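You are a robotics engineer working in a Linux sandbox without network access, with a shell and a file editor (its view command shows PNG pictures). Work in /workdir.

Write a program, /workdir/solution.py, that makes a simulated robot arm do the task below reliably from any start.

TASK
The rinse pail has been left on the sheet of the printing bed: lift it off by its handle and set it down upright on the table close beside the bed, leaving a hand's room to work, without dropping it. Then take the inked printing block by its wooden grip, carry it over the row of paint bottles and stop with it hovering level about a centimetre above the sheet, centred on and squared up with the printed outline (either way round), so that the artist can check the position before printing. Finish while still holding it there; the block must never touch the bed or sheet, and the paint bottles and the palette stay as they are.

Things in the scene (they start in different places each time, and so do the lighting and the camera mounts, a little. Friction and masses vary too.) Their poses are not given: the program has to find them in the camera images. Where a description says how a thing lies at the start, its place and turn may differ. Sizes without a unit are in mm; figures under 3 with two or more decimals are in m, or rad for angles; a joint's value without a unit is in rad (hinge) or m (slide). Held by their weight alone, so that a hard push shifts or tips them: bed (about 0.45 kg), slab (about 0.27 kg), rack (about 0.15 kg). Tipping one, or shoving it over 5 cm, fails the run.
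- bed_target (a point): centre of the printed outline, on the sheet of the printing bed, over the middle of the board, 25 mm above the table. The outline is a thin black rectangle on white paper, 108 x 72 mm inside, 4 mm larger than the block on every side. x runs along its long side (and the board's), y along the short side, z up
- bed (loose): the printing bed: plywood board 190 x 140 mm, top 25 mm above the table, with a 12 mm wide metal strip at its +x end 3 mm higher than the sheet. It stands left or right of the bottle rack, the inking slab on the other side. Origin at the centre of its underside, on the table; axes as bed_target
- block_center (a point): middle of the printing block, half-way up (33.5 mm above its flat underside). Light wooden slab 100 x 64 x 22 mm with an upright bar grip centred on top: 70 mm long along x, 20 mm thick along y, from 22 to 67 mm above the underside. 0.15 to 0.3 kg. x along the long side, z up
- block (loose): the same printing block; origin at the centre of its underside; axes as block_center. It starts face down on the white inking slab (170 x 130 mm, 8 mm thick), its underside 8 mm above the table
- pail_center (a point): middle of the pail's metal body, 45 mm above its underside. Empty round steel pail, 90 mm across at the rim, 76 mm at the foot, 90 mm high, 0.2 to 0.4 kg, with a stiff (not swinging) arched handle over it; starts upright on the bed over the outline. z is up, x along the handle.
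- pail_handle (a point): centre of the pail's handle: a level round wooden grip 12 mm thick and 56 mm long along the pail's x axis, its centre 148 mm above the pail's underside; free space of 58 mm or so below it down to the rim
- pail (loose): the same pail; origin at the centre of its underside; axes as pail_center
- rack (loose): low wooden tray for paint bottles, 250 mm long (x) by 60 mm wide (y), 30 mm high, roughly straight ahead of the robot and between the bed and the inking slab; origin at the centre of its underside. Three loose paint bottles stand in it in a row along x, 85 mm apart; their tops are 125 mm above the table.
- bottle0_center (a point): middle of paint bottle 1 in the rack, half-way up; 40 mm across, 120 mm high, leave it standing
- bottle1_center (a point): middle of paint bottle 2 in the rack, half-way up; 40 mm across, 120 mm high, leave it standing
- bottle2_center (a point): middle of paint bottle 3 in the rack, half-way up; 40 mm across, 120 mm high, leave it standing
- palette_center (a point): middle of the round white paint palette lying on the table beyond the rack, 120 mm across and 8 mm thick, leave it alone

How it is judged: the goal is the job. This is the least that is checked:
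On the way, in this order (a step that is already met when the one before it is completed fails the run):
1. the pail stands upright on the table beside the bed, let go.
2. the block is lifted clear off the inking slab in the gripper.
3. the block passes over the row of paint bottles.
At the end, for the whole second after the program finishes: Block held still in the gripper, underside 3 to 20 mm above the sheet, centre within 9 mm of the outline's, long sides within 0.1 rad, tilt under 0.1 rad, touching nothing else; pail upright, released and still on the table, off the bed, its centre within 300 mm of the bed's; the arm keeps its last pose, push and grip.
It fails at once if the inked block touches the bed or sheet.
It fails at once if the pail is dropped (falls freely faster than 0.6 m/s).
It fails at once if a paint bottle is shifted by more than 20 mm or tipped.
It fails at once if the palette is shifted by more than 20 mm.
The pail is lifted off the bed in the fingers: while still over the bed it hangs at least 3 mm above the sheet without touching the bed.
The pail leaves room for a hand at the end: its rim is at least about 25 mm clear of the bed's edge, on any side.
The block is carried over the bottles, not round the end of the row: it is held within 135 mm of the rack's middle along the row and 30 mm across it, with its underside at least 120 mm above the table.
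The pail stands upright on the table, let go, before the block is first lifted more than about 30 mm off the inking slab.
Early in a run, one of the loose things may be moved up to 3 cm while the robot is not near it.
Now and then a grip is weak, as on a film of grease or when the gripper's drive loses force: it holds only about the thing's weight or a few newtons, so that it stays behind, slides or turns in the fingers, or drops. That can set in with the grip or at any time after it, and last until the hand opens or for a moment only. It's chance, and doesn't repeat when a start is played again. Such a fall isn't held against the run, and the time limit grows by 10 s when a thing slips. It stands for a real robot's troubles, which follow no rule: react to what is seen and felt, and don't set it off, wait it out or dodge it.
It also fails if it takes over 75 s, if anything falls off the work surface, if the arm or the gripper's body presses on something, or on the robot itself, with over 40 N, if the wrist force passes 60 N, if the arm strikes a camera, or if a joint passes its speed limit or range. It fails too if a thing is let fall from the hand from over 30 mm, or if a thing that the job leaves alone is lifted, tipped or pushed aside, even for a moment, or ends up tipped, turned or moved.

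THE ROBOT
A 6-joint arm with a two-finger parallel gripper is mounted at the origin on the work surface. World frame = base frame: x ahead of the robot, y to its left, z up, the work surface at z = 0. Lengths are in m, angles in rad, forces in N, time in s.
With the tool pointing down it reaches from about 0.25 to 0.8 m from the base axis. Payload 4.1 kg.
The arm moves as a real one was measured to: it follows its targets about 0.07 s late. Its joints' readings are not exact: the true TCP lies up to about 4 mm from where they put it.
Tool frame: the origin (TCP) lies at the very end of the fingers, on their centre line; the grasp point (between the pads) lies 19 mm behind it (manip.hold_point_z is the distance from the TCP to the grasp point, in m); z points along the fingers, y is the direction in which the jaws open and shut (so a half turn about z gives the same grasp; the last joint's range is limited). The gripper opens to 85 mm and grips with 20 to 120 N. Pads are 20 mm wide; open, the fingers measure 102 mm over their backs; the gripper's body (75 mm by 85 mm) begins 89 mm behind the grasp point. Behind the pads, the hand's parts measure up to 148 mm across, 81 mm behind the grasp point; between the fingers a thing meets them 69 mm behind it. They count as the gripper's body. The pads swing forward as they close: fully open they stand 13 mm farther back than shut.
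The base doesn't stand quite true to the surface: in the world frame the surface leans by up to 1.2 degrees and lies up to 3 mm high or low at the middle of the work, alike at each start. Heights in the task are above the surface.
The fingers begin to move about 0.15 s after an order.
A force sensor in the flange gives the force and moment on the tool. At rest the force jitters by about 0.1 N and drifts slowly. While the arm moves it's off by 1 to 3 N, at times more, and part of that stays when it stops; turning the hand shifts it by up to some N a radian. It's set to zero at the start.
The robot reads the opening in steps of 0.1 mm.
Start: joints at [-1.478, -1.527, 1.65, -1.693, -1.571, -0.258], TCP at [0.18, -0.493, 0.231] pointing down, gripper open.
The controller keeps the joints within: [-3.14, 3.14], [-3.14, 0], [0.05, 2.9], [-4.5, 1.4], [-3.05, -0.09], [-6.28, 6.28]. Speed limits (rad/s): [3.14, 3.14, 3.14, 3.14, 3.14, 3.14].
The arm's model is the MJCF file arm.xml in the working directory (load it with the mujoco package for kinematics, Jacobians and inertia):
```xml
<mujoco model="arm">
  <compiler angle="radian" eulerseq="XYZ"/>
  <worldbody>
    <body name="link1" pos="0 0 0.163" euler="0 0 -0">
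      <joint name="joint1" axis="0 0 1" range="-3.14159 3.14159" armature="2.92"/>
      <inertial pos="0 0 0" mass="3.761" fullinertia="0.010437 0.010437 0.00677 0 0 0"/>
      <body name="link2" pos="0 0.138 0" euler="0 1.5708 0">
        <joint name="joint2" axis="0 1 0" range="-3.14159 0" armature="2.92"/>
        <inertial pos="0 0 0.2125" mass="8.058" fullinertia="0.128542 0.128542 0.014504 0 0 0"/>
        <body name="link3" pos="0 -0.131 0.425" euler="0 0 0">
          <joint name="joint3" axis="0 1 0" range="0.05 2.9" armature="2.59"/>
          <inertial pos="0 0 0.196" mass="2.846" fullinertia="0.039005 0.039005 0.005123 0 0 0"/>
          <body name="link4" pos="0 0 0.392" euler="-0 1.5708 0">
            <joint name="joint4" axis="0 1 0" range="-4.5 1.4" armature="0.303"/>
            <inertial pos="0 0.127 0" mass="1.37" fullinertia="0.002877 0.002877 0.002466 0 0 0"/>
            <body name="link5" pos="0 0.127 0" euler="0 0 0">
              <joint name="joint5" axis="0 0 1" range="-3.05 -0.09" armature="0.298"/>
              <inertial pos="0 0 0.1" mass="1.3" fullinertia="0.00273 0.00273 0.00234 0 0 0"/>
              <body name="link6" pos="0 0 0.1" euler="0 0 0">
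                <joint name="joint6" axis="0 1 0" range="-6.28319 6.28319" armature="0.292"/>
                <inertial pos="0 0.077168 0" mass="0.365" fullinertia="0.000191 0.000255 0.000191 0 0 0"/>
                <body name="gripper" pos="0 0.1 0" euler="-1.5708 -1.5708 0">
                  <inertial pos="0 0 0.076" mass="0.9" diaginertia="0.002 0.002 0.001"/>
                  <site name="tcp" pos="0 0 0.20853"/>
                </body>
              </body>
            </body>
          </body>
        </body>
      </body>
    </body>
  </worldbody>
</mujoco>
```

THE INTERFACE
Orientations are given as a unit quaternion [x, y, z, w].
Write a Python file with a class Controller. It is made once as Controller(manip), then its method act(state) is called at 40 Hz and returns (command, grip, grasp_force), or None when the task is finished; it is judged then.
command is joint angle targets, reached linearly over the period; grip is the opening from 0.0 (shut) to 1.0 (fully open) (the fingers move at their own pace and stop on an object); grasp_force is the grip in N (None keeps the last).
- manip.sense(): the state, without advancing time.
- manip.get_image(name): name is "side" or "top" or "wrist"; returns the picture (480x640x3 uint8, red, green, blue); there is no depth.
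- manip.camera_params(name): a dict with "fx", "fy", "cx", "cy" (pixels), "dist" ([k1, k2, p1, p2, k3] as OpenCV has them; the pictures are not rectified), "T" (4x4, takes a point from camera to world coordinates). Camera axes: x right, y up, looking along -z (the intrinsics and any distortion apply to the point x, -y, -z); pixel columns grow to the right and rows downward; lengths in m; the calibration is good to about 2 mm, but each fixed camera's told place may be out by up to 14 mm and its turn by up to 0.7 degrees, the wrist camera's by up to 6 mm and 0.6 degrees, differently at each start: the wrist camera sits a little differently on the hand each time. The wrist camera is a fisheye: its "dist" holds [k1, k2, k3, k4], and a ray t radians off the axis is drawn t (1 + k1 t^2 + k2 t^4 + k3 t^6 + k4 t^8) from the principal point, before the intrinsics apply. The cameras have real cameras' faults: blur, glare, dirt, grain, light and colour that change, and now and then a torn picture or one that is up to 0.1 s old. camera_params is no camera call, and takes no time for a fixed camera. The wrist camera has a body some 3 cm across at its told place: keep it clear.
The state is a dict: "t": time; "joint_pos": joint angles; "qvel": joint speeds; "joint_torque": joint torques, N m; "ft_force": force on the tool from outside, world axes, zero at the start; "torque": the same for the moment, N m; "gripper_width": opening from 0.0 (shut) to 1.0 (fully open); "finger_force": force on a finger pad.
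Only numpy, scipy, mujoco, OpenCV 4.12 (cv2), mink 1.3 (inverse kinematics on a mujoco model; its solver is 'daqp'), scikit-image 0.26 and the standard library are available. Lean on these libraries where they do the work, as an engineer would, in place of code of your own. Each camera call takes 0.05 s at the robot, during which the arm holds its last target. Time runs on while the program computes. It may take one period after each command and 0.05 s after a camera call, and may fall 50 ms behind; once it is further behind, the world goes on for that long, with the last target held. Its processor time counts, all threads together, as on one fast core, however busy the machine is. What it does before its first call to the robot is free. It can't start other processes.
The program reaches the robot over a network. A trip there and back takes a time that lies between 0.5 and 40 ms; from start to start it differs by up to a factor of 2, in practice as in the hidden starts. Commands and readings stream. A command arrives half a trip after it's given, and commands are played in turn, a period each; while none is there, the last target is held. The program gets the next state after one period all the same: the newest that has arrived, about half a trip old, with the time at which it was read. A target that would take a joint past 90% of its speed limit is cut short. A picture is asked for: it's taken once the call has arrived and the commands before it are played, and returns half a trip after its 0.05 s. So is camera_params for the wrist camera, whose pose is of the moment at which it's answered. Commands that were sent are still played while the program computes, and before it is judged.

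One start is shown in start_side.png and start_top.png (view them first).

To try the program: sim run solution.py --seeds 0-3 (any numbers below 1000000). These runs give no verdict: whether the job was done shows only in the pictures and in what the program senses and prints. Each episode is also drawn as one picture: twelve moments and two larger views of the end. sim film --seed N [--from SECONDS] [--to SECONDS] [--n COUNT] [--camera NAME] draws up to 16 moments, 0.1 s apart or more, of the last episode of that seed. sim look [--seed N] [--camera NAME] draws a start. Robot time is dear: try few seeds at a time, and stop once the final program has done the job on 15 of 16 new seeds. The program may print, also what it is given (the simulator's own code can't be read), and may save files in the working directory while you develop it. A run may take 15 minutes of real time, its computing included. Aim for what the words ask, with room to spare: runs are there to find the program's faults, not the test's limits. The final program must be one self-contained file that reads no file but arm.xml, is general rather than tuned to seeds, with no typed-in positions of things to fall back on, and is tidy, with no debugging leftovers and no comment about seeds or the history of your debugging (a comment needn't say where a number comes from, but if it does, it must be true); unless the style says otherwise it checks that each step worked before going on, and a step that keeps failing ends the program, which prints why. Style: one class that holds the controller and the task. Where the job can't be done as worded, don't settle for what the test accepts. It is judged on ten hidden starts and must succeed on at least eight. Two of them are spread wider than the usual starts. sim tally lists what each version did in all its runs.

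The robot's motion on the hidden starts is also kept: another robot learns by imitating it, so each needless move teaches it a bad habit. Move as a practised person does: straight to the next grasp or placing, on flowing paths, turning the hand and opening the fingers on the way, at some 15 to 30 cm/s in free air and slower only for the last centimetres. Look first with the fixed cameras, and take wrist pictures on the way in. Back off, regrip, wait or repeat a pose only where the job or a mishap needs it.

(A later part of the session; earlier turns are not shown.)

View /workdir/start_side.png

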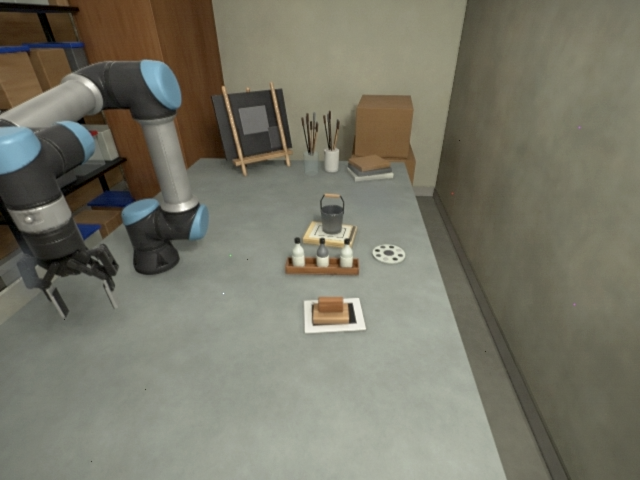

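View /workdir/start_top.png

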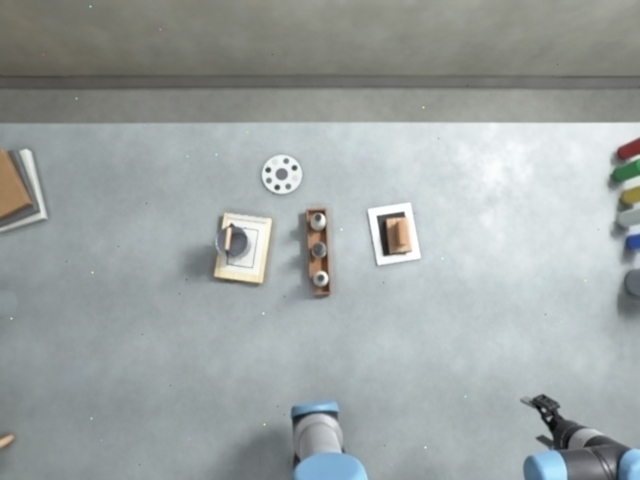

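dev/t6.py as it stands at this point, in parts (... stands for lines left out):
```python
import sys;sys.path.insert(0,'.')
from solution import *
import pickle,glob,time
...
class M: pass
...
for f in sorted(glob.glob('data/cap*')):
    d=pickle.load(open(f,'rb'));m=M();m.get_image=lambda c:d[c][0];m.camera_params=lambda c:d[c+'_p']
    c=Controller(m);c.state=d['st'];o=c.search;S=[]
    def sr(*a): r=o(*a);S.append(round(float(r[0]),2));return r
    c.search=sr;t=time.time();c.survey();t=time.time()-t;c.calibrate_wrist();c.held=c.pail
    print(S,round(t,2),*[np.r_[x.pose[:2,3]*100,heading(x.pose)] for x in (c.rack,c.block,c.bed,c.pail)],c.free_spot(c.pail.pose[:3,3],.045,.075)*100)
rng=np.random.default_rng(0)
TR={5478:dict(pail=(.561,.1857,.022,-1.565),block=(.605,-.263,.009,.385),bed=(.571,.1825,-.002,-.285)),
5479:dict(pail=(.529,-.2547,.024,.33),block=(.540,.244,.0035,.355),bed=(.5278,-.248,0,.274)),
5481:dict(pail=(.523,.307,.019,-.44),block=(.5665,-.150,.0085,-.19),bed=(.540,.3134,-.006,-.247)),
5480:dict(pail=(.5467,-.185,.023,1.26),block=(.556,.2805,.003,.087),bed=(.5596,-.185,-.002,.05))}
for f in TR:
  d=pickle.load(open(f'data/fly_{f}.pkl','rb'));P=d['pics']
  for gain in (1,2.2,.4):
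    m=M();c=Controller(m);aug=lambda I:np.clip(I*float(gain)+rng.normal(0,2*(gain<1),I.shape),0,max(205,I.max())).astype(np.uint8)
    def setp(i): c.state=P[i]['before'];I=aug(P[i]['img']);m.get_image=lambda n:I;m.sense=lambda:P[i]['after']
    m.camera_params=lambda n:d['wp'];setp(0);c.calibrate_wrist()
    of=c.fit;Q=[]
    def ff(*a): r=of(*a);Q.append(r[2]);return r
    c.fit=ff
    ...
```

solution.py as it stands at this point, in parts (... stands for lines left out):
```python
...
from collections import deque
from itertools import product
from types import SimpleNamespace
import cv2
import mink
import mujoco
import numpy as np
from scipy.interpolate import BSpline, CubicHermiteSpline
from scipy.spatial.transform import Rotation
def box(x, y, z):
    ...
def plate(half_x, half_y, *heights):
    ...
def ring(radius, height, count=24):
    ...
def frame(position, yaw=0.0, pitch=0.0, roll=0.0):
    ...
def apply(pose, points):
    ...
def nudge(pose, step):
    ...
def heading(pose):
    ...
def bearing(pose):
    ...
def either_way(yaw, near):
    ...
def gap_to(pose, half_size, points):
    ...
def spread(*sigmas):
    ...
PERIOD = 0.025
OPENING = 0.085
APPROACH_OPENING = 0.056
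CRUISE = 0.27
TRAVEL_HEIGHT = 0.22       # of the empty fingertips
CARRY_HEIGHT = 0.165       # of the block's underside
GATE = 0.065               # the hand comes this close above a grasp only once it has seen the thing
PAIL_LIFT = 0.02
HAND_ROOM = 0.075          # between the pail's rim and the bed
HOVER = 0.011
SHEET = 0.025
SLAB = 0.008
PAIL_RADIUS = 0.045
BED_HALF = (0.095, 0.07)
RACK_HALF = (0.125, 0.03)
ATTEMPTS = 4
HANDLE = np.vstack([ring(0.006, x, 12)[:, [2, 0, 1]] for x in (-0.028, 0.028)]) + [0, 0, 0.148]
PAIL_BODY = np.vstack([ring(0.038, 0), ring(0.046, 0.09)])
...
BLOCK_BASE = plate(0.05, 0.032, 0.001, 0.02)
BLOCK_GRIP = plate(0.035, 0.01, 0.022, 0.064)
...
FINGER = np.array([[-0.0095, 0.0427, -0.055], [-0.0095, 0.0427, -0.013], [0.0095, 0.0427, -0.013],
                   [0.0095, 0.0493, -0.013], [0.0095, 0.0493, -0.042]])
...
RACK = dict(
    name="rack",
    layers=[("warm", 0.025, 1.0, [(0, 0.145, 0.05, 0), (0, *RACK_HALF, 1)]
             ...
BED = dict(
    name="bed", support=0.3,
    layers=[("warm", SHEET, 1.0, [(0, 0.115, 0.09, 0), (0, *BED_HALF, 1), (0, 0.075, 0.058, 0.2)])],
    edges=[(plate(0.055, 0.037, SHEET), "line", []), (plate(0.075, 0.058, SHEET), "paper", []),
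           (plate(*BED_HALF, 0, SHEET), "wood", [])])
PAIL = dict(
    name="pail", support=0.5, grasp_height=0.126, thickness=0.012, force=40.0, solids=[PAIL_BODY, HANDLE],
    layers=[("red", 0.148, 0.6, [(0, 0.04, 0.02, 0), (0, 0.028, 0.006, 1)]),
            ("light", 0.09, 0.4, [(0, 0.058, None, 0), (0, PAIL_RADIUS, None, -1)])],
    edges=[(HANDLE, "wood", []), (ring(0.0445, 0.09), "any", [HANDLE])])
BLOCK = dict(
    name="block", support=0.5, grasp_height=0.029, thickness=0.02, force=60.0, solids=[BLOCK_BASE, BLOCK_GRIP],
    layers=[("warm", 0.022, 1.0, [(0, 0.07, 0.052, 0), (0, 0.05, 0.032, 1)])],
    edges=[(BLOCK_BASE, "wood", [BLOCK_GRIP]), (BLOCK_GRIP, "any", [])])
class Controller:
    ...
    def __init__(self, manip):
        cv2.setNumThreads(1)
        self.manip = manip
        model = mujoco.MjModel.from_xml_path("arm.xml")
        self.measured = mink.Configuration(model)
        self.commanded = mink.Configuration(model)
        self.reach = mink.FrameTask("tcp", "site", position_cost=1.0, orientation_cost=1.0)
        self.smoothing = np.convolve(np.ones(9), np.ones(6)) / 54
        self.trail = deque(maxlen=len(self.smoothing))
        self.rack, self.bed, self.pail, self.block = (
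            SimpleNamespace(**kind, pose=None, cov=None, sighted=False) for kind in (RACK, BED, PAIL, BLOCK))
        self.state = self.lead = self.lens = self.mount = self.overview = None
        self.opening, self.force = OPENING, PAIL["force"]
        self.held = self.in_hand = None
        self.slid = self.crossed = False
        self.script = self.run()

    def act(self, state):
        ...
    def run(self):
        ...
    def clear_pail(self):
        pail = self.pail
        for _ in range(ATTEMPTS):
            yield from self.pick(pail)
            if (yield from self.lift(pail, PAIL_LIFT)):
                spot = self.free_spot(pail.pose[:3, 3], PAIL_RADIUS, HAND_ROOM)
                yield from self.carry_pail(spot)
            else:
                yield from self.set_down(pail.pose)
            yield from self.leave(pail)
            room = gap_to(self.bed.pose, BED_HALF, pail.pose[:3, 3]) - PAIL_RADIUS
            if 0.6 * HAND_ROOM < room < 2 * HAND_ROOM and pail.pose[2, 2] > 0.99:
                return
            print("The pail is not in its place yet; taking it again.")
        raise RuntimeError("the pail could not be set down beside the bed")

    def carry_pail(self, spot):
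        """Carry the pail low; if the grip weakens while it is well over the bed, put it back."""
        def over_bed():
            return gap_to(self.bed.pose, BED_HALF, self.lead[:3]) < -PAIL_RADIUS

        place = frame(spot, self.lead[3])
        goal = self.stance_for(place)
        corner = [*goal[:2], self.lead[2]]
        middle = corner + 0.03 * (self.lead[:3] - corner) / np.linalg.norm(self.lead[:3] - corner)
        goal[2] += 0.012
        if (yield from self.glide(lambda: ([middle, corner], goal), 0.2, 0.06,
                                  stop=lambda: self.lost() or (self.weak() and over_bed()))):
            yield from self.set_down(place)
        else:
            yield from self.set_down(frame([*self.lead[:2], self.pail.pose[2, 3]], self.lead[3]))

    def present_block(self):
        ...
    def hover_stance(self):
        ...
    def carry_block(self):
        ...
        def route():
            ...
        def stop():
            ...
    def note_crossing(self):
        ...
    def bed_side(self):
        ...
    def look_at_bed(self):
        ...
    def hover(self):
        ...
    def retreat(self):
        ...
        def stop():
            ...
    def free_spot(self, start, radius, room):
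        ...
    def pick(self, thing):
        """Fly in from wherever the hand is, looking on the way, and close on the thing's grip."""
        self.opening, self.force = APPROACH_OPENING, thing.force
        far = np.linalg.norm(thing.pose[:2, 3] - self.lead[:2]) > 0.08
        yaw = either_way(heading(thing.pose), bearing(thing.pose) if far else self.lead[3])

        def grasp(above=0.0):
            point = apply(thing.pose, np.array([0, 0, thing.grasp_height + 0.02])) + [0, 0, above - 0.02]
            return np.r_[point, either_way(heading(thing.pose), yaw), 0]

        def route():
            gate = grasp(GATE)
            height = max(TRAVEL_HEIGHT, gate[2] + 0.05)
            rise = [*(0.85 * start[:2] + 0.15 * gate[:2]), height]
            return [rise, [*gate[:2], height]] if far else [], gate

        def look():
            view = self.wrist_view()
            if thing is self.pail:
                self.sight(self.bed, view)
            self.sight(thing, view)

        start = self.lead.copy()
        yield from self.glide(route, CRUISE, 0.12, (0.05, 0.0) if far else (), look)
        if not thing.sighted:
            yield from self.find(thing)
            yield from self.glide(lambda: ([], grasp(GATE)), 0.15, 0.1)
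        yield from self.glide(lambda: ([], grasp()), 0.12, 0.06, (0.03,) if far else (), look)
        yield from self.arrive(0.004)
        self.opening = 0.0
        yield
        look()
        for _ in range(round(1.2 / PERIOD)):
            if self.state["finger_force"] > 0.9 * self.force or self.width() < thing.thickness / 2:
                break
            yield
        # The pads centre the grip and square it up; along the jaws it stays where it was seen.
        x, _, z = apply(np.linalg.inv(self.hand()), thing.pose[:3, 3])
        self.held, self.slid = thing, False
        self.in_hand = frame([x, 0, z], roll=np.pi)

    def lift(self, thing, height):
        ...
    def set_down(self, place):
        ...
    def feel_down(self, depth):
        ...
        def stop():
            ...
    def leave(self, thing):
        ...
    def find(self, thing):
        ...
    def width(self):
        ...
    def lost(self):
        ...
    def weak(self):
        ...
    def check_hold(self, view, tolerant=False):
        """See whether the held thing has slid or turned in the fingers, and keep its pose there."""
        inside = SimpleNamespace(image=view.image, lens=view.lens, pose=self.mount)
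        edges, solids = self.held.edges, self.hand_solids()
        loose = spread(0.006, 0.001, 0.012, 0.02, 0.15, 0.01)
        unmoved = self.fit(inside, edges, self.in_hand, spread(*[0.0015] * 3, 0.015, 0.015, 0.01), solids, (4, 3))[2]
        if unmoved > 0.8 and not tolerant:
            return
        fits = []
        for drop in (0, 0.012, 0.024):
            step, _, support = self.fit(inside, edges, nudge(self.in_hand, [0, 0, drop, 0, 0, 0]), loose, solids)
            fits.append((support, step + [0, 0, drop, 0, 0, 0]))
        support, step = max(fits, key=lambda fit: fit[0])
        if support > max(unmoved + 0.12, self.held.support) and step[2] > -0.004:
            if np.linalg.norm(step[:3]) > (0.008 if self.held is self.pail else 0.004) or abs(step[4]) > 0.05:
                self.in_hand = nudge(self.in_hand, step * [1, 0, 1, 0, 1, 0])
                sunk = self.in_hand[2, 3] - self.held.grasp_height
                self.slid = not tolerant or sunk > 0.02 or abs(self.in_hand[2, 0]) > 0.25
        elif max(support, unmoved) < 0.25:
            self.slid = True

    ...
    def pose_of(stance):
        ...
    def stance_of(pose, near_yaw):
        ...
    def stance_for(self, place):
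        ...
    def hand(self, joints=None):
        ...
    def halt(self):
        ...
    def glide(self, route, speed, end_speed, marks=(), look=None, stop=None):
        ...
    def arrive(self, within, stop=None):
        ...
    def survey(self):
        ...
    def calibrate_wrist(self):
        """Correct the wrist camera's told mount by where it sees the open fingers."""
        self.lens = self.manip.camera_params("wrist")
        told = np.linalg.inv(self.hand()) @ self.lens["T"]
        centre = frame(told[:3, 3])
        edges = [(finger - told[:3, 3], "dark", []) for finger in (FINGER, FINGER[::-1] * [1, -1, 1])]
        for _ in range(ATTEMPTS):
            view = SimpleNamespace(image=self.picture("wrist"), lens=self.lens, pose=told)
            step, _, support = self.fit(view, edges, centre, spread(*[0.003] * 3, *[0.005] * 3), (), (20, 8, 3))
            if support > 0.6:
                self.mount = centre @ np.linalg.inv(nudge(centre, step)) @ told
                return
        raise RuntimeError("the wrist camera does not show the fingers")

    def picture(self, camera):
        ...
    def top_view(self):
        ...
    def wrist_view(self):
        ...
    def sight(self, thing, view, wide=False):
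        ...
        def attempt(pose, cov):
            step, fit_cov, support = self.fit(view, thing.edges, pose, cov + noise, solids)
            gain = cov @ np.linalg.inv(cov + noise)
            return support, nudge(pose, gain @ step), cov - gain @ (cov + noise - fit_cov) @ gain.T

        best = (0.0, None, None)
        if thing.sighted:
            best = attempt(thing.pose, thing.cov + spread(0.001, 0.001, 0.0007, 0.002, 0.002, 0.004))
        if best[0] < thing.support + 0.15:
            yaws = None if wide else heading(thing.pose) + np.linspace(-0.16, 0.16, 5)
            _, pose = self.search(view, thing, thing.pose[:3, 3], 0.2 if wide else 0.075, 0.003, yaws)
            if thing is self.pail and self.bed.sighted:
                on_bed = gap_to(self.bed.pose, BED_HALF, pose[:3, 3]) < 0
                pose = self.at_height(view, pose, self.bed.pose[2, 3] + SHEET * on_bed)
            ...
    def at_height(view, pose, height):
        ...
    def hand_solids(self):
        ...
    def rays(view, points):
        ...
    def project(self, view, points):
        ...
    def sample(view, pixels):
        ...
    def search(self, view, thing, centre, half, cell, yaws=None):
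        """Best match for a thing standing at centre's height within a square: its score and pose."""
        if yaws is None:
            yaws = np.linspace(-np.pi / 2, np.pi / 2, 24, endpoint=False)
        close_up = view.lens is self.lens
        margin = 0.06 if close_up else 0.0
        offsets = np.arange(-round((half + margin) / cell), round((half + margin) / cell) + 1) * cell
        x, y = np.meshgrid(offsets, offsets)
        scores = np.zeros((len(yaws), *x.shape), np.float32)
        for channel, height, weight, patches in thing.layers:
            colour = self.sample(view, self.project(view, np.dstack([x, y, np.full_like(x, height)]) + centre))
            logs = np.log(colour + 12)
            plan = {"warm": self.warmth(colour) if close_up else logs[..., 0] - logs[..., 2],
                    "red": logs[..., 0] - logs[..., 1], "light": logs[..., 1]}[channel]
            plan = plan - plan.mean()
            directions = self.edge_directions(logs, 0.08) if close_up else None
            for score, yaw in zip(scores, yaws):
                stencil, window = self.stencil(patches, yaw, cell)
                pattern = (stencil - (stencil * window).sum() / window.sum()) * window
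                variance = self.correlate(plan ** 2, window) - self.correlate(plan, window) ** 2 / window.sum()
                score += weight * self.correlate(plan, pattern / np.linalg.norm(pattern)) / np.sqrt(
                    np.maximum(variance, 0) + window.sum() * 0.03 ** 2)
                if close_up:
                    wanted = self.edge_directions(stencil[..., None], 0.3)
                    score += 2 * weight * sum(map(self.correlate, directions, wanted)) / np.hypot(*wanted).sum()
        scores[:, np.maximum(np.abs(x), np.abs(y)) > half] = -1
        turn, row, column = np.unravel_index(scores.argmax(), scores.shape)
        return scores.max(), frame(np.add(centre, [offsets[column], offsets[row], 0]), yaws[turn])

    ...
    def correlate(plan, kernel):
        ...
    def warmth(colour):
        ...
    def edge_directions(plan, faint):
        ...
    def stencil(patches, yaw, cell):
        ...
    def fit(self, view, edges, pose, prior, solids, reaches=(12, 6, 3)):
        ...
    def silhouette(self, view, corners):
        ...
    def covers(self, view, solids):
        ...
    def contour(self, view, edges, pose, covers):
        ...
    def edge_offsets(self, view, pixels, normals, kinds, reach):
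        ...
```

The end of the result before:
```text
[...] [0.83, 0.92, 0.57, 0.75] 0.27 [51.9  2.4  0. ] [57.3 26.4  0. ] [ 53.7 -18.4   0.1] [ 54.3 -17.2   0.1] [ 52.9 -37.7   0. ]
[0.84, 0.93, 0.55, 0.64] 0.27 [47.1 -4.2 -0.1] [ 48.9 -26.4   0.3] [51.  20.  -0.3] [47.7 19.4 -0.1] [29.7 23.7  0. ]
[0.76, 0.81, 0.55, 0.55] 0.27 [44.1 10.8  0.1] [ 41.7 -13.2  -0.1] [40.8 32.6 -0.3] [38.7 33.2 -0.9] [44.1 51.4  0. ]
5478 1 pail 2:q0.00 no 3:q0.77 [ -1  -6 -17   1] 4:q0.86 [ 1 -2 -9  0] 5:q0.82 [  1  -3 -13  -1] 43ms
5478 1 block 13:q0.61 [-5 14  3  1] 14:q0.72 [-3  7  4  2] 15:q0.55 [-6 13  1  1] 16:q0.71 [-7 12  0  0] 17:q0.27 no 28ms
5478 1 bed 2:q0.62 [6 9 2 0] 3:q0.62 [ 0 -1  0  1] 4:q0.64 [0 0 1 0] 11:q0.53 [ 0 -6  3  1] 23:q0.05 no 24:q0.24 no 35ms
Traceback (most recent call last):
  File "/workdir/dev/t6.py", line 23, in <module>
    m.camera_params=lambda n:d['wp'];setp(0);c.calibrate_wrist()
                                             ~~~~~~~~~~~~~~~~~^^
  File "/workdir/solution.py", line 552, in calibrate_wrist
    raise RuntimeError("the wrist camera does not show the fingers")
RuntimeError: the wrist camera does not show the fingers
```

```bash
cd /workdir; sed -i 's/for gain in (1,2.2,.4):/for gain in ((1,2.2,.4) if f!=5478 else (1,)):/; s/(.605,-.263,.009,.385)/(.599,-.2505,.009,.385)/; s/in (1,2.2,.4) if/in (1,1.8,.4) if/' dev/t6.py; python dev/t6.py | tail -n +13
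```

```text
5478 1 pail 2:q0.00 no 3:q0.77 [ -1  -6 -17   1] 4:q0.86 [ 1 -2 -9  0] 5:q0.82 [  1  -3 -13  -1] 46ms
5478 1 block 13:q0.61 [1 2 3 1] 14:q0.72 [ 3 -6  3  3] 15:q0.56 [0 0 1 1] 16:q0.71 [-1  0  0  0] 17:q0.60 [-11  -5  -2   0] 31ms
5478 1 bed 2:q0.62 [6 9 2 0] 3:q0.62 [ 0 -1  0  1] 4:q0.64 [0 0 1 0] 11:q0.53 [ 0 -6  3  1] 23:q0.05 no 24:q0.24 no 37ms
5479 1 pail 2:q0.70 [ 2  6 -9  2] 3:q0.66 [14 15  2  7] 4:q0.88 [ 0  0 -4  0] 5:q0.84 [ 1  1 -3  0] 46ms
5479 1 block 13:q0.69 [0 0 1 3] 14:q0.83 [1 0 3 0] 15:q0.91 [0 0 2 0] 16:q0.91 [0 0 1 0] 17:q0.93 [-1  0  2  0] 31ms
5479 1 bed 2:q0.96 [-1  0  1  1] 3:q0.93 [11 10  1  6] 4:q1.00 [ 0  0 -3  0] 11:q0.98 [-1  1  0  1] 23:q0.96 [ 0 -2  3 -1] 24:q0.99 [ 0 -2  1 -1] 39ms
5479 2.2 pail 2:q0.80 [  4   6 -12   3] 3:q0.83 [14 12 -3  7] 4:q0.82 [ 1  0 -4  0] 5:q0.84 [ 1  0 -2  0] 46ms
5479 2.2 block 13:q0.50 [ 0 -1  0  1] 14:q0.61 [1 1 5 1] 15:q0.73 [1 0 2 0] 16:q0.67 [ 0  0 -2  0] 17:q0.71 [-1  0  0  0] 30ms
5479 2.2 bed 2:q0.76 [-1  0  3  0] 3:q0.74 [11 11  4  6] 4:q0.79 [ 0  1 -1  0] 11:q0.84 [0 0 4 1] 23:q0.97 [ 1 -3  4 -1] 24:q0.90 [0 0 3 0] 42ms
5479 0.4 pail 2:q0.72 [ 3  7 -9  2] 3:q0.69 [14 14 -1  6] 4:q0.88 [ 0  0 -4  0] 5:q0.81 [ 0  1 -2  0] 47ms
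5479 0.4 block 13:q0.75 [ 0 -1  1  2] 14:q0.85 [1 1 2 1] 15:q0.96 [0 0 2 0] 16:q0.90 [0 0 0 0] 17:q0.93 [-1  0  1  0] 32ms
5479 0.4 bed 2:q0.95 [0 2 1 1] 3:q0.91 [10  9  1  5] 4:q1.00 [ 0  0 -3  0] 11:q0.98 [ 0 -1  0  1] 23:q0.96 [ 0 -2  3 -1] 24:q0.99 [ 0  1  1 -1] 40ms
5481 1 pail 2:q0.68 [1 1 1 3] 3:q0.75 [ 2  1 -4  2] 4:q0.78 [1 0 0 0] 5:q0.80 [ 1  1 -3  0] 47ms
5481 1 block 13:q0.81 [  3 -13   1   0] 14:q0.76 [ 1 -2  4  0] 15:q0.93 [0 0 0 0] 16:q0.91 [0 0 0 0] 17:q0.92 [0 0 0 0] 32ms
5481 1 bed 2:q0.54 [ 0 -4  2  0] 3:q0.85 [1 0 1 1] 4:q0.98 [1 0 2 0] 11:q0.90 [ 0  0  2 -1] 23:q0.98 [ 0  1 -2  1] 24:q0.75 [2 5 1 0] 39ms
5481 2.2 pail 2:q0.22 no 3:q0.26 no 4:q0.13 no 5:q0.20 no 48ms
5481 2.2 block 13:q0.56 [  4 -14   6   0] 14:q0.77 [ 4 -3 12  0] 15:q0.69 [3 1 6 0] 16:q0.70 [2 1 9 0] 17:q0.70 [1 1 4 0] 31ms
5481 2.2 bed 2:q0.13 no 3:q0.19 no 4:q0.20 no 11:q0.30 no 23:q0.02 no 24:q0.03 no 40ms
5481 0.4 pail 2:q0.67 [1 1 1 3] 3:q0.74 [ 2  1 -4  2] 4:q0.84 [1 0 0 2] 5:q0.77 [ 1  0 -2  0] 48ms
5481 0.4 block 13:q0.82 [  2 -16  -2   1] 14:q0.80 [ 0 -1  3 -1] 15:q0.89 [0 0 0 0] 16:q0.92 [-1  0 -1  0] 17:q0.88 [-1  0 -1  0] 31ms
5481 0.4 bed 2:q0.52 [ 1 -3  2  0] 3:q0.80 [1 0 1 1] 4:q0.94 [1 0 2 0] 11:q0.90 [ 0  1  2 -1] 23:q0.96 [ 0  1 -2  1] 24:q0.73 [2 5 2 0] 39ms
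5480 1 pail 2:q0.74 [ 3  2 -2  1] 3:q0.83 [11  9 -5  6] 4:q0.69 [ 2  0 -1  1] 5:q0.67 [0 0 1 0] 47ms
5480 1 block 13:q0.78 [ 0 -3  1  2] 14:q0.94 [1 0 1 1] 15:q0.90 [0 0 3 0] 16:q0.94 [0 0 1 0] 17:q0.93 [ 0 -1  2  0] 32ms
5480 1 bed 2:q0.98 [1 3 2 2] 3:q0.97 [ 9 13  2  9] 4:q1.00 [0 0 1 0] 11:q0.72 [0 2 2 0] 40ms
5480 2.2 pail 2:q0.40 no 3:q0.44 no 4:q0.40 no 5:q0.92 [ 0 -3 -9  0] 47ms
5480 2.2 block 13:q0.57 [ 2 -7  8  2] 14:q0.31 no 15:q0.82 [1 0 4 0] 16:q0.86 [1 0 2 0] 17:q0.85 [ 0 -1  3 -1] 32ms
5480 2.2 bed 2:q0.57 [0 2 8 0] 3:q0.62 [ 9 13 10  8] 4:q0.79 [0 0 3 0] 11:q0.45 [ 1  1 11  0] 40ms
5480 0.4 pail 2:q0.74 [ 2  2 -2  0] 3:q0.86 [11 10 -5  8] 4:q0.70 [ 2 -1 -1 -1] 5:q0.65 [1 0 0 0] 45ms
5480 0.4 block 13:q0.75 [ 0 -3  1  1] 14:q0.93 [0 0 1 1] 15:q0.91 [0 0 3 0] 16:q0.94 [0 0 1 0] 17:q0.90 [ 0 -1  1  0] 31ms
5480 0.4 bed 2:q0.98 [0 3 2 2] 3:q0.97 [ 9 12  2  8] 4:q1.00 [0 0 1 0] 11:q0.72 [0 5 2 0] 41ms
```

```bash
cd /workdir; python - <<'E'
s=open('solution.py').read()
def rep(a,b):
    global s
    assert s.count(a)==1,(s.count(a),a); s=s.replace(a,b)
rep("self.held = self.in_hand = None","self.held = self.in_hand = self.in_view = None")
rep("""            point = apply(thing.pose, np.array([0, 0, thing.grasp_height + 0.02])) + [0, 0, above - 0.02]
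            return np.r_[point, either_way(heading(thing.pose), yaw), 0]
""","""            middle = apply(thing.pose, np.array([0, 0, thing.grasp_height + self.manip.hold_point_z]))
            height = self.standing(thing)[2, 3] + thing.grasp_height + above
            return np.r_[middle[:2], height, either_way(heading(thing.pose), yaw), 0]
""")
rep("""            self.sight(thing, view)

        start""","""            self.sight(thing, view)
            return view

        start""")
rep("""        yield
        look()
        for _""","""        yield
        view = look()
        self.note_grasp(thing, view)
        for _""")
a=s.index("                break\n            yield\n        # The pads");b=s.index("    def lift(")
s=s[:a]+'''                break
            yield

    def standing(self, thing):
        """A thing's level pose at rest. The bed gives the pail's height better than its own edges do."""
        place = thing.pose[:3, 3].copy()
        if thing is self.pail:
            place[2] = self.bed.pose[2, 3] + SHEET * (gap_to(self.bed.pose, BED_HALF, place) < 0)
        return frame(place, heading(thing.pose))

    def note_grasp(self, thing, view):
        """Keep the thing's pose in the hand, and how the camera reads it there, to tell slips by.

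        The pads centre the grip and square it up; along the jaws it stays where it was seen.
        """
        def squared(pose, pitch):
            x, _, z = apply(np.linalg.inv(view.hand), pose[:3, 3])
            return frame([x, 0, z], pitch=pitch, roll=np.pi)

        step = self.fit(view, thing.edges, thing.pose, spread(0.002, 0.002, 0.008, 0.01, 0.01, 0.01),
                        [apply(view.hand, solid) for solid in self.hand_solids()], (6, 3))[0]
        pitch = -np.arcsin(view.hand[:3, 2] @ thing.pose[:3, :3] @ [1, 0, 0]) * np.sign(
            view.hand[:3, 0] @ thing.pose[:3, 0])
        pitch *= thing is self.block and abs(pitch) > 0.04
        self.held, self.slid = thing, False
        self.in_hand = squared(self.standing(thing), pitch)
        self.in_view = squared(nudge(thing.pose, step), pitch)
        sinking = view.hand[2, 3] - self.lead[2]
        self.in_hand[2, 3] -= sinking
        self.in_view[2, 3] -= sinking

'''+s[b:]
rep("unmoved = self.fit(inside, edges, self.in_hand,","unmoved = self.fit(inside, edges, self.in_view,")
rep("nudge(self.in_hand, [0, 0, drop, 0, 0, 0])","nudge(self.in_view, [0, 0, drop, 0, 0, 0])")
rep("""                self.in_hand = nudge(self.in_hand, step * [1, 0, 1, 0, 1, 0])
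""","""                step *= [1, 0, 1, 0, 1, 0]
                self.in_hand, self.in_view = nudge(self.in_hand, step), nudge(self.in_view, step)
""")
rep("                yield from self.set_down(pail.pose)","                yield from self.set_down(self.standing(pail))")
rep("self.pail.pose[2, 3]], self.lead[3]))","self.bed.pose[2, 3] + SHEET], self.lead[3]))")
rep("""                pose = self.at_height(view, pose, self.bed.pose[2, 3] + SHEET * on_bed)""","""                pose = self.at_height(view, pose, self.bed.pose[2, 3] + SHEET * on_bed)""")
rep("""        raise RuntimeError("the wrist camera does not show the fingers")""","""        print("The wrist camera does not show the fingers clearly; using its told mount.")
        self.mount = told""")
rep("""        stiffness""" if False else "view.lens is self.lens","len(view.lens[\"dist\"]) == 4")
open('solution.py','w').write(s)
E
cat > dev/wrap.py <<'E'

import pickle as _pk, os as _os, time as _tm, traceback as _tb
np.set_printoptions(precision=1, suppress=True, linewidth=200)
_Base = Controller
class Controller(_Base):
    def __init__(s, m):
        super().__init__(m); s.log=[]; s.pics=[]; s.tag=''; s.Q=[]; s.ev=[]; s.wk=False
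    def say(s,*a):
        s.ev.append(' '.join([f"{s.state['t']:.2f}",*map(str,a)]))
    def act(s, st):
        try: r = super().act(st)
        except Exception: print(_tb.format_exc()); r=None
        if r is not None:
            s.log.append((st, s.smoothing@np.array(s.trail), s.tag, s.opening/.085))
            w = s.held is not None and s.tag!='pick' and s.weak()
            if w!=s.wk: s.wk=w; s.say('WEAK' if w else 'firm', round(st['finger_force'],1), round(s.width()*1e3,1)); print(s.ev[-1], s.tag)
        else:
            s.say('end')
            fin={}
            if s.held is s.block:
                B=s.hand()@s.in_hand; E=np.linalg.inv(s.bed.pose)@B
                print('est', E[:3,3]*1e3-[0,0,25], 'inhand', s.in_hand[:3,3]*1e3, s.in_view[:3,3]*1e3,'room',round((gap_to(s.bed.pose,BED_HALF,s.pail.pose[:3,3])-.045)*1e3),'crossed',s.crossed)
            n=f'/workdir/data/run_{_os.getpid()}_{int(_tm.time())%100000}'
            _pk.dump(dict(log=s.log,pics=s.pics,mount=s.mount,wp=s.lens,top=s.overview.image.astype(np.uint8) if s.overview else None),open(n+'.pkl','wb'));open(n+'.txt','w').write('\n'.join(s.ev)+'\n');print(n,len(s.pics),'pics')
        return r
    def fit(s,*a):
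        r=super().fit(*a); s.Q.append(f'{r[2]:.2f}'); s.last=r[0]; return r
    def search(s,*a):
        r=super().search(*a); s.Q.append(f'S{r[0]:.2f}'); return r
    def wrist_view(s):
        b=s.state; v=super().wrist_view(); s.pics.append(dict(img=v.image.clip(0,255).astype(np.uint8),before=b,after=s.state,T=v.hand,tag=s.tag,drift=v.drift,in_hand=s.in_hand,in_view=s.in_view,poses={x.name:x.pose for x in (s.bed,s.pail,s.block)})); return v
    def sight(s,th,v,wide=False):
        s.Q=[]; r=super().sight(th,v,wide); s.say(f'p{len(s.pics)-1}',th.name,r,*s.Q,th.pose[:3,3]*1e3,np.r_[th.pose[:2,2],heading(th.pose)]*100,'hand',v.hand[:3,3]*1e3,'v',round(np.linalg.norm((v.drift@v.hand-v.hand)[:3,3])/.04,2)); return r
    def check_hold(s,v,**k):
        s.Q=[]; super().check_hold(v,**k); s.say(f'p{len(s.pics)-1}','hold',*s.Q,'slid' if s.slid else '',s.in_hand[:3,3]*1e3)
        if s.slid: print(s.ev[-1])
    def survey(s):
        s.Q=[]
        super().survey(); s.say('survey',*s.Q,*[np.r_[x.pose[:2,3]*1e3,heading(x.pose)*100] for x in (s.rack,s.bed,s.pail,s.block)])
def _w(n):
    def f(s,*a,**k):
        s.tag=n; s.say('>',n,s.hand()[:3,3]*1e3); r=yield from getattr(_Base,n)(s,*a,**k); return r
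    setattr(Controller,n,f)
for _n in 'pick lift carry_pail set_down leave find carry_block hover retreat'.split(): _w(_n)
E
cat > dev/go.sh <<'E'
cd /workdir; cat solution.py dev/wrap.py > dev/traced.py; sim run dev/traced.py --seeds $1 | grep -v "drawn\|printed:" | sed 's/peaks (forces smoothed over 0.04 s; joint_speed as a share of its limit)//'
E
bash dev/go.sh 0-3; for f in data/run_*.txt; do echo $f; cat $f; done
```

```text
seed 0: ran (33.0 s, 1.01 s of it while the program computed)
  : {'wrist_N': 31.66, 'joint_speed': 0.32}
    15.40 p11 hold 0.46 0.58 0.60 0.43 slid [ 1.3  0.  30.9]
    The block slipped; taking it again.
    20.47 p14 hold 0.39 0.67 0.72 0.68 slid [-1.7  0.  51.2]
    The block slipped; taking it again.
    25.11 WEAK 34.9 18.8 set_down
    26.11 firm 34.8 18.9 set_down
    The block slipped; taking it again.
    The block hovers over the outline.
    est [-0.5 -0.7 12.5] inhand [-0.5  0.  30.5] [-1.4  0.  37.7] room 74 crossed True
    /workdir/data/run_15092_14991 27 pics
seed 1: ran (33.52 s, 0.57 s of it while the program computed)
  : {'wrist_N': 17.58, 'joint_speed': 0.33}
    11.98 p10 hold 0.76 0.88 0.87 0.83 slid [ 1.9  0.  27.1]
    The block slipped; taking it again.
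    17.17 p14 hold 0.60 0.86 0.87 0.85 slid [ 1.6  0.  37.5]
    The block slipped; taking it again.
    23.67 p20 hold 0.73 0.82 0.84 0.92 slid [ 1.5  0.  36.9]
    The block slipped; taking it again.
    29.29 p25 hold 0.78 0.82 0.82 0.92 slid [-0.9  0.  34.6]
    The block slipped; taking it again.
    Stopped: the block could not be held.
    /workdir/data/run_15091_14991 27 pics
seed 2: ran (22.01 s, 0.45 s of it while the program computed)
  : {'wrist_N': 15.4, 'joint_speed': 0.24}
    6.03 p4 hold 0.74 0.87 0.87 0.85 slid [  3.8   0.  133.3]
    The pail is not in its place yet; taking it again.
    The block hovers over the outline.
    est [ 0.2 -0.2 10.9] inhand [-0.3  0.  29.2] [-0.4  0.  29.4] room 72 crossed True
    /workdir/data/run_15095_14981 18 pics
seed 3: ran (16.82 s, 0.44 s of it while the program computed)
  : {'wrist_N': 11.12, 'joint_speed': 0.37}
    The block hovers over the outline.
    est [ 0.1 -0.  10.8] inhand [ 0.1  0.  28.6] [ 0.1  0.  28.3] room 75 crossed True
    /workdir/data/run_15093_14977 15 pics
4 run
data/run_15091_14991.txt
0.00 survey S0.82 S0.92 S0.58 S0.64 [525.    0.   13.1] [ 509.6 -223.9   26.2] [ 518.6 -226.9   26.2] [525.  258.   26.2]
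0.00 > pick [ 180.4 -493.   231.1]
2.01 p0 bed True S2.13 0.74 [ 527.4 -246.8    5. ] [-0.1  0.4 27.8] hand [ 454.3 -277.6  260. ] v 0.26
2.01 p0 pail True S1.84 0.77 [ 532.3 -251.3   22.3] [-0.5  1.2 34. ] hand [ 454.3 -277.6  260. ] v 0.26
2.49 p1 bed True 0.99 [ 525.3 -248.8    3.9] [ 0.6  0.8 27.2] hand [ 515.6 -256.3  244.3] v 0.17
2.49 p1 pail True 0.73 [ 530.5 -253.6   22.1] [-0.7  1.6 33.8] hand [ 515.6 -256.3  244.3] v 0.17
2.89 p2 bed True 1.00 [ 527.3 -248.2    3. ] [ 0.7  1.  27.4] hand [ 531.2 -250.   207.7] v 0.12
2.89 p2 pail True 0.88 [ 529.1 -254.1   22.4] [-0.8  1.8 33.7] hand [ 531.2 -250.   207.7] v 0.12
3.53 p3 bed True 0.99 [ 527.3 -248.     0.8] [ 0.7  1.3 27.4] hand [ 528.  -251.4  156.1] v 0.03
3.53 p3 pail True 0.88 [ 528.9 -253.5   22.4] [-1.   1.8 33.6] hand [ 528.  -251.4  156.1] v 0.03
3.96 > lift [ 528.  -251.5  154.1]
4.41 p4 hold 0.77 0.84 0.88 0.85  [  0.2   0.  128.1]
4.41 > carry_pail [ 527.9 -251.5  171.5]
5.81 > set_down [ 577.9 -429.2  156.6]
6.66 > leave [ 578.5 -430.9  130.7]
7.05 p5 pail True S1.31 0.94 [ 580.7 -431.3    1.5] [-0.2  0.6 33.3] hand [ 578.3 -430.7  151.5] v 0.18
7.05 > pick [ 578.6 -431.   159.8]
9.80 p6 block True S2.02 0.76 [540.4 249.3   2.1] [ 0.3 -0.4 36.4] hand [528.9 208.7 177.4] v 0.25
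10.17 p7 block True 0.89 [540.1 244.4   3.3] [ 0.4 -0.1 36.1] hand [537.3 244.3 128.8] v 0.19
10.54 p8 block True 0.86 [539.2 243.7   3.9] [ 0.3  0.2 35.7] hand [540.5 248.2  85.8] v 0.12
11.18 p9 block True 0.89 [538.5 243.3   2.6] [ 0.5  0.4 35.7] hand [539.3 243.9  35. ] v 0.03
11.53 > lift [539.5 243.9  33.1]
11.98 p10 hold 0.76 0.88 0.87 0.83 slid [ 1.9  0.  27.1]
11.98 > set_down [539.4 243.8  56.1]
13.11 > leave [539.2 243.8  33. ]
13.50 p11 block True S1.59 0.82 [538.3 243.5   4.7] [ 0.1  0.3 35.8] hand [539.  243.7  53.8] v 0.18
13.50 > pick [539.4 243.8  62.1]
14.50 p12 block True 0.83 [538.3 243.5   3.7] [ 0.2  0.5 35.7] hand [538.3 243.6  35.1] v 0.03
14.85 > lift [538.6 243.7  34. ]
15.29 p13 hold 0.78 0.83 0.84 0.82  [ 0.  0. 30.]
15.29 > carry_block [538.4 243.7  56.4]
17.17 p14 hold 0.60 0.86 0.87 0.85 slid [ 1.6  0.  37.5]
17.17 p14 bed True 0.96 [ 528. -248.   -0.] [ 0.5  1.2 27.1] hand [ 530.6 -103.9  195.5] v 0.27
17.17 > retreat [ 530.3 -114.7  195.3]
18.79 > set_down [ 702.  -145.1   69.9]
19.97 > leave [ 702.4 -145.2   31.9]
20.36 p15 block True S1.90 0.94 [ 701.3 -144.8   -0. ] [-0.2  0.5 27.2] hand [ 702.2 -145.    52.5] v 0.18
20.36 > pick [ 702.5 -145.2   60.8]
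21.36 p16 block True 0.82 [ 701.6 -144.6   -0.1] [-0.1  0.7 27.3] hand [ 701.1 -144.4   30.4] v 0.03
21.71 > lift [ 701.4 -144.6   29.4]
22.15 p17 hold 0.77 0.86 0.86 0.86  [ 0.5  0.  29. ]
22.15 > carry_block [ 701.2 -144.5   51.6]
22.60 p18 hold 0.77 0.83 0.83 0.81  [ 0.5  0.  29. ]
22.60 p18 bed False 0.00 S0.48 0.00 [ 528. -248.   -0.] [ 0.5  1.2 27.1] hand [ 684.8 -154.1   99.3] v 0.25
23.12 p19 hold 0.78 0.84 0.85 0.83  [ 0.5  0.  29. ]
23.12 p19 bed True 0.84 [ 527.7 -247.3   -0.3] [ 0.6  1.2 27.2] hand [ 604.3 -202.2  124. ] v 0.23
23.67 p20 hold 0.73 0.82 0.84 0.92 slid [ 1.5  0.  36.9]
23.67 p20 bed True 0.99 [ 526.9 -247.8   -0.7] [ 0.4  1.2 27.4] hand [ 542.  -238.4  102.9] v 0.11
23.67 > retreat [ 539.2 -239.8  100. ]
25.02 > set_down [ 712.2 -195.5   68.8]
26.17 > leave [ 714.7 -195.    31.5]
26.56 p21 block True S1.86 0.93 [ 714.2 -194.4   -0.5] [-0.4  0.5 26.3] hand [ 714.5 -194.9   52.1] v 0.18
26.56 > pick [ 714.8 -195.1   60.5]
27.56 p22 block True 0.87 [ 714.5 -194.2   -0.2] [-0.2  0.7 26.4] hand [ 713.8 -194.1   29.9] v 0.03
27.91 > lift [ 714.2 -194.2   28.9]
28.35 p23 hold 0.85  [ 0.6  0.  28.7]
28.35 > carry_block [ 713.9 -194.1   51.1]
28.77 p24 hold 0.79 0.81 0.82 0.82  [ 0.6  0.  28.7]
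28.77 p24 bed False 0.00 S0.20 0.00 [ 526.9 -247.8   -0.7] [ 0.4  1.2 27.4] hand [ 699.6 -198.    94.2] v 0.24
29.29 p25 hold 0.78 0.82 0.82 0.92 slid [-0.9  0.  34.6]
29.29 p25 bed True 0.91 [ 526.8 -247.9   -1. ] [ 0.4  1.2 27.4] hand [ 612.  -223.2  123.1] v 0.23
29.29 > retreat [ 602.7 -225.7  122.7]
30.62 > set_down [ 713.6 -195.2   65.7]
31.74 > leave [ 714.5 -195.    29.4]
32.14 p26 block True S1.64 0.83 [ 715.  -194.     1.7] [-0.3  0.5 27.7] hand [ 714.3 -195.    51.6] v 0.18
32.14 end
data/run_15092_14991.txt
0.00 survey S0.82 S0.93 S0.58 S0.70 [555.  -48.  -13.1] [569.6 181.9 -26.2] [ 566.6  181.9 -157.1] [ 603.  -246.    39.3]
0.00 > pick [ 180.4 -493.   231.1]
3.44 p0 bed True S1.00 0.37 [567.7 180.1   8.1] [ -0.4   0.1 -28.2] hand [522.6 104.6 254.1] v 0.26
3.44 p0 pail True S0.92 0.63 [557.3 181.4  26.2] [   1.3    0.4 -154.9] hand [522.6 104.6 254.1] v 0.26
3.94 p1 bed True 0.33 S0.97 0.42 [568.5 180.7   7. ] [ -0.9  -0.1 -28.1] hand [549.9 163.3 243.8] v 0.15
3.94 p1 pail True 0.59 S1.10 0.69 [557.7 181.7  25.1] [   1.    -0.4 -154.9] hand [549.9 163.3 243.8] v 0.15
4.46 p2 bed True 0.34 S0.73 0.45 [569.2 182.8   5.9] [ -1.   -0.  -28.2] hand [559.1 181.8 211.7] v 0.12
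4.46 p2 pail True 0.73 [558.1 178.9  22.8] [   0.8   -0.8 -154.8] hand [559.1 181.8 211.7] v 0.12
5.20 p3 bed True 0.39 S0.62 0.44 [568.7 182.3   4.6] [ -1.2   0.2 -28.4] hand [559.2 177.9 158.3] v 0.03
5.20 p3 pail True 0.70 [558.  178.8  20.1] [   0.9   -1.1 -154.9] hand [559.2 177.9 158.3] v 0.03
5.61 > lift [559.4 177.8 157. ]
6.07 p4 hold 0.82  [  1.    0.  127.3]
6.07 > carry_pail [559.3 177.8 174.2]
7.52 > set_down [605.2 366.4 160.9]
8.52 > leave [605.8 368.3 130.4]
8.95 p5 pail True S0.96 0.86 [608.  368.9   0.1] [ -0.7  -0.5 159.2] hand [605.7 368.2 155.8] v 0.19
8.95 > pick [606.1 368.3 164.5]
11.43 p6 block True S1.55 0.67 [ 598.9 -256.     9.7] [-0.6  0.8 38.2] hand [ 603.4 -197.3  180.2] v 0.26
11.82 p7 block True 0.51 S1.61 0.59 [ 598.7 -251.8   10.7] [-0.   0.8 38.3] hand [ 599.7 -246.4  135.2] v 0.18
12.20 p8 block True 0.71 [ 598.3 -251.1   10.9] [-0.1  0.7 38.6] hand [ 598.7 -254.9   94.5] v 0.12
12.88 p9 block True 0.72 [ 598.3 -250.8   10.4] [-0.   0.8 38.9] hand [ 598.2 -250.8   41.4] v 0.03
13.23 > lift [ 598.5 -250.9   40.3]
13.72 p10 hold 0.56 0.60 0.56 0.57  [ 0.1  0.  29.5]
13.72 > carry_block [ 598.4 -250.8   65.3]
15.40 p11 hold 0.46 0.58 0.60 0.43 slid [ 1.3  0.  30.9]
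15.40 p11 bed False 0.26 S1.05 0.22 [568.7 182.3   4.6] [ -1.2   0.2 -28.4] hand [578.4  38.  198.9] v 0.28
15.40 > retreat [577.5  49.6 198.9]
17.22 > set_down [365.9 111.5  69.8]
18.19 > leave [365.6 111.5  36.1]
18.60 p12 block True S1.49 0.54 [365.1 108.4   8.5] [ -0.1  -0.3 -26.2] hand [365.5 111.4  57.2] v 0.18
18.60 > pick [365.7 111.5  65.1]
19.63 p13 block True 0.51 S1.50 0.30 [365.2 108.2  17.4] [ -0.5  -0.7 -26.2] hand [365.  108.3  39.3] v 0.03
19.98 > lift [365.3 108.2  37.7]
20.47 p14 hold 0.39 0.67 0.72 0.68 slid [-1.7  0.  51.2]
20.47 > set_down [365.2 108.3  62.9]
20.77 > leave [365.2 108.3  62.9]
21.10 p15 block False S1.66 0.26 [363.6 108.7  17.4] [  0.   -0.  -26.1] hand [364.9 108.3  72.6] v 0.13
21.10 > find [365.3 108.3  78.5]
21.51 p16 block False S1.74 0.38 [363.6 108.7  17.4] [  0.   -0.  -26.1] hand [365.5 108.3 110.9] v 0.02
22.57 p17 block True S1.94 0.86 [364.4 108.   -6.4] [ -4.6 -20.8 -17.9] hand [365.4 108.3 219.5] v 0.02
22.57 > pick [365.3 108.3 219.9]
24.46 p18 block True 0.64 S1.47 0.46 [364.  108.4   2.3] [ -2.3 -20.  -18.8] hand [362.1  98.   23.7] v 0.02
24.81 > lift [362.5  98.   22.8]
25.11 > set_down [361.9  98.   29.5]
25.11 WEAK 34.9 18.8
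26.11 firm 34.8 18.9
26.41 > leave [362.3  98.   22.1]
26.87 p19 block False S1.59 0.27 [362.3  98.    2.3] [  0.   -0.  -17.9] hand [362.2  98.   52.5] v 0.2
26.87 > find [362.7  98.   61.1]
27.27 p20 block True S1.66 0.52 [358.9  89.2  -2.3] [  0.3   0.5 -17.7] hand [362.6  98.   95.8] v 0.02
27.27 > pick [362.5  98.   96.4]
28.36 p21 block True 0.51 S1.47 0.42 [358.4  89.3  -3.8] [  0.2   0.1 -17.6] hand [358.9  89.5  28.5] v 0.03
28.71 > lift [359.3  89.4  27. ]
29.19 p22 hold 0.65 0.70 0.72 0.69  [-0.5  0.  30.5]
29.19 > carry_block [359.1  89.4  52.1]
29.75 p23 hold 0.63 0.67 0.71 0.73  [-0.5  0.  30.5]
29.75 p23 bed True 0.38 S0.70 0.33 [569.1 182.7   3.5] [ -1.5  -0.  -28.5] hand [391.4 103.6 114.1] v 0.27
30.29 p24 hold 0.57 0.68 0.63 0.60  [-0.5  0.  30.5]
30.29 p24 bed True 0.51 [569.3 182.6   3. ] [ -1.5   0.2 -28.4] hand [483.9 144.7 129.9] v 0.23
30.84 p25 hold 0.58 0.66 0.67 0.63  [-0.5  0.  30.5]
30.84 p25 bed True 0.67 [567.7 182.7   1.2] [ -1.2  -0.4 -28.3] hand [550.5 174.2 109.4] v 0.12
31.29 > hover [566.4 181.9  79.3]
31.62 p26 hold 0.44 0.76 0.68 0.65  [-0.5  0.  30.5]
31.62 p26 bed True 0.55 [568.  183.3  -0.4] [ -0.8  -0.7 -28.5] hand [567.5 182.4  68. ] v 0.01
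31.62 end
data/run_15093_14977.txt
0.00 survey S0.84 S0.94 S0.62 S0.66 [591.   48.  -13.1] [ 552.4 -187.9    0. ] [ 546.4 -193.9  130.9] [555. 264.   0.]
0.00 > pick [ 180.4 -493.   231.2]
2.14 p0 bed True S1.68 0.85 [ 576.1 -172.6   -4.9] [-0.8  0.3  4.5] hand [ 480.3 -248.   259.5] v 0.26
2.14 p0 pail False S0.84 0.25 [ 546.4 -193.9   25. ] [  0.    0.  130.9] hand [ 480.3 -248.   259.5] v 0.26
2.62 p1 bed True 0.89 [ 566.9 -178.4   -5.3] [-0.8  0.6  5.4] hand [ 533.1 -204.7  234.8] v 0.17
2.62 p1 pail True S1.54 0.90 [ 548.7 -183.    12.2] [ -0.2   0.8 127.1] hand [ 533.1 -204.7  234.8] v 0.17
3.08 p2 bed True 0.88 [ 562.8 -181.6   -3.8] [-0.9  0.9  5.5] hand [ 546.8 -191.6  199. ] v 0.12
3.08 p2 pail True 0.93 [ 550.2 -182.4   10.1] [ -0.2   1.7 126.7] hand [ 546.8 -191.6  199. ] v 0.12
3.72 p3 bed True 0.89 [ 561.9 -182.1   -3.3] [-0.9  1.3  5.5] hand [ 549.8 -180.3  149.1] v 0.03
3.72 p3 pail True 0.87 [ 549.6 -182.8   12.3] [ -0.2   1.9 126.4] hand [ 549.8 -180.3  149.1] v 0.03
4.12 > lift [ 550.  -179.9  147.2]
4.57 p4 hold 0.96  [  2.4   0.  125.5]
4.57 > carry_pail [ 550.1 -180.   164.8]
5.99 > set_down [ 522.3 -370.2  151.2]
6.82 > leave [ 522.1 -372.1  124.1]
7.21 p5 pail True S1.36 0.87 [ 522.2 -375.5   -5.3] [  -0.1    1.2 -188.2] hand [ 522.  -372.   144.9] v 0.18
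7.21 > pick [ 522.2 -372.3  153.2]
9.75 p6 block True S2.33 0.89 [556.1 277.5   3.1] [-0.2 -1.  10. ] hand [552.5 212.3 181. ] v 0.26
10.15 p7 block True 0.90 [556.1 280.7   1.8] [-0.2 -0.8  9.6] hand [555.5 269.8 126.4] v 0.19
10.54 p8 block True 0.91 [555.9 280.    2.8] [-0.2 -0.7  8.9] hand [556.  277.7  84.8] v 0.12
11.18 p9 block True 0.79 [555.8 279.7   3.2] [-0.6 -0.6  8.6] hand [555.7 279.5  33.7] v 0.03
11.53 > lift [556.  279.7  32. ]
11.98 p10 hold 0.86  [ 0.1  0.  28.6]
11.98 > carry_block [555.9 279.6  55.1]
13.75 p11 hold 0.84  [ 0.1  0.  28.6]
13.75 p11 bed True 0.92 [ 560.7 -182.2   -2.6] [-1.   1.6  5.1] hand [559.8 -40.1 190.1] v 0.28
14.22 p12 hold 0.90  [ 0.1  0.  28.6]
14.22 p12 bed True 0.91 [ 560.  -182.3   -2.6] [-1.1  1.5  5.1] hand [ 560.  -138.5  168.2] v 0.22
14.77 p13 hold 0.86  [ 0.1  0.  28.6]
14.77 p13 bed True 0.96 [ 559.4 -183.2   -3.1] [-0.9  1.5  5.1] hand [ 559.2 -177.4  104.9] v 0.11
15.19 > hover [ 558.8 -182.3   72.7]
15.51 p14 hold 0.90  [ 0.1  0.  28.6]
15.51 p14 bed True 0.99 [ 559.  -183.1   -3. ] [-0.7  1.5  5. ] hand [ 558.8 -182.5   62. ] v 0.01
15.51 end
data/run_15095_14981.txt
0.00 survey S0.83 S0.90 S0.55 S0.69 [567.  84.   0.] [543.  316.  -26.2] [537.  310.  -39.3] [ 579.  -138.   -13.1]
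0.00 > pick [ 180.4 -493.   231.1]
3.66 p0 bed True S1.09 0.65 [540.8 312.3  -4.4] [ -0.   -0.1 -23.7] hand [503.4 234.1 251.7] v 0.25
3.66 p0 pail True S1.37 0.59 [523.7 307.7  14.7] [  0.2   1.  -38.9] hand [503.4 234.1 251.7] v 0.25
4.12 p1 bed True 0.87 [540.6 312.1  -4.5] [ -0.    0.1 -24. ] hand [518.2 288.8 233. ] v 0.17
4.12 p1 pail True 0.72 [523.5 306.6  13.9] [  0.2   1.9 -39.2] hand [518.2 288.8 233. ] v 0.17
4.49 p2 bed True 0.94 [540.4 313.2  -5. ] [ -0.    0.1 -24.3] hand [523.9 309.1 201.3] v 0.12
4.49 p2 pail True 0.84 [523.6 306.2  14.2] [ -0.    2.  -40.2] hand [523.9 309.1 201.3] v 0.12
5.16 p3 bed True 1.00 [540.  313.3  -5.7] [ -0.    0.3 -24.5] hand [523.6 309.1 147.8] v 0.03
5.16 p3 pail True 0.77 [523.8 306.6  15.7] [ -0.2   1.9 -41.4] hand [523.6 309.1 147.8] v 0.03
5.58 > lift [523.8 309.2 146.2]
6.03 p4 hold 0.74 0.87 0.87 0.85 slid [  3.8   0.  133.3]
6.03 > set_down [523.6 309.1 163.6]
7.26 > leave [523.6 309.1 146. ]
7.65 p5 pail True S1.30 0.79 [523.6 307.6  18.5] [ -0.3   0.8 -42.4] hand [523.4 309.1 166.8] v 0.18
7.65 > pick [523.7 309.2 175.2]
8.70 p6 bed True 0.99 [539.9 313.3  -6. ] [  0.    0.3 -24.5] hand [523.  308.7 146.8] v 0.03
8.70 p6 pail True 0.73 [523.9 307.3  18.1] [ -0.6   1.1 -42.5] hand [523.  308.7 146.8] v 0.03
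9.10 > lift [523.2 308.8 145.5]
9.54 p7 hold 0.73 0.74 0.68 0.84  [  1.4   0.  126.3]
9.54 > carry_pail [523.1 308.7 162.7]
10.99 > set_down [551.8 504.2 149.4]
11.97 > leave [552.2 506.2 118.9]
12.39 p8 pail True S1.19 0.79 [552.4 503.1  -6.8] [  0.4   1.2 -42.5] hand [552.  506.2 145.8] v 0.19
12.39 > pick [552.4 506.4 154.1]
14.96 p9 block True S2.17 0.77 [ 567.7 -150.7    9.3] [  0.    0.8 -19.3] hand [577.  -85.1 181.4] v 0.26
15.36 p10 block True 0.93 [ 567.2 -149.5    9.8] [  0.4   0.9 -19.4] hand [ 569.  -142.6  132.1] v 0.18
15.72 p11 block True 0.91 [ 566.7 -149.9    9.3] [  0.6   0.8 -19.2] hand [ 567.7 -150.1   93.9] v 0.12
16.40 p12 block True 0.88 [ 566.6 -149.6    9.2] [  0.5   0.9 -19.1] hand [ 566.9 -149.5   39.7] v 0.03
16.75 > lift [ 567.2 -149.7   38.7]
17.19 p13 hold 0.86  [-0.3  0.  29.2]
17.19 > carry_block [ 567.  -149.5   61.1]
18.94 p14 hold 0.76 0.78 0.74 0.76  [-0.3  0.  29.2]
18.94 p14 bed True 0.92 [539.8 313.4  -6.6] [  0.    0.6 -24.3] hand [548.2 173.  188. ] v 0.27
19.41 p15 hold 0.82  [-0.3  0.  29.2]
19.41 p15 bed True 1.00 [540.  313.2  -6.8] [ -0.    0.8 -24.4] hand [542.6 270.2 166.5] v 0.23
19.96 p16 hold 0.85  [-0.3  0.  29.2]
19.96 p16 bed True 0.98 [539.5 313.3  -6.8] [  0.    0.8 -24.5] hand [540.3 309.1 102.2] v 0.11
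20.38 > hover [539.6 313.2  70. ]
20.70 p17 hold 0.86  [-0.3  0.  29.2]
20.70 p17 bed True 0.94 [539.1 313.4  -6.7] [  0.    0.9 -24.6] hand [539.6 313.5  58.9] v 0.02
20.70 end
```

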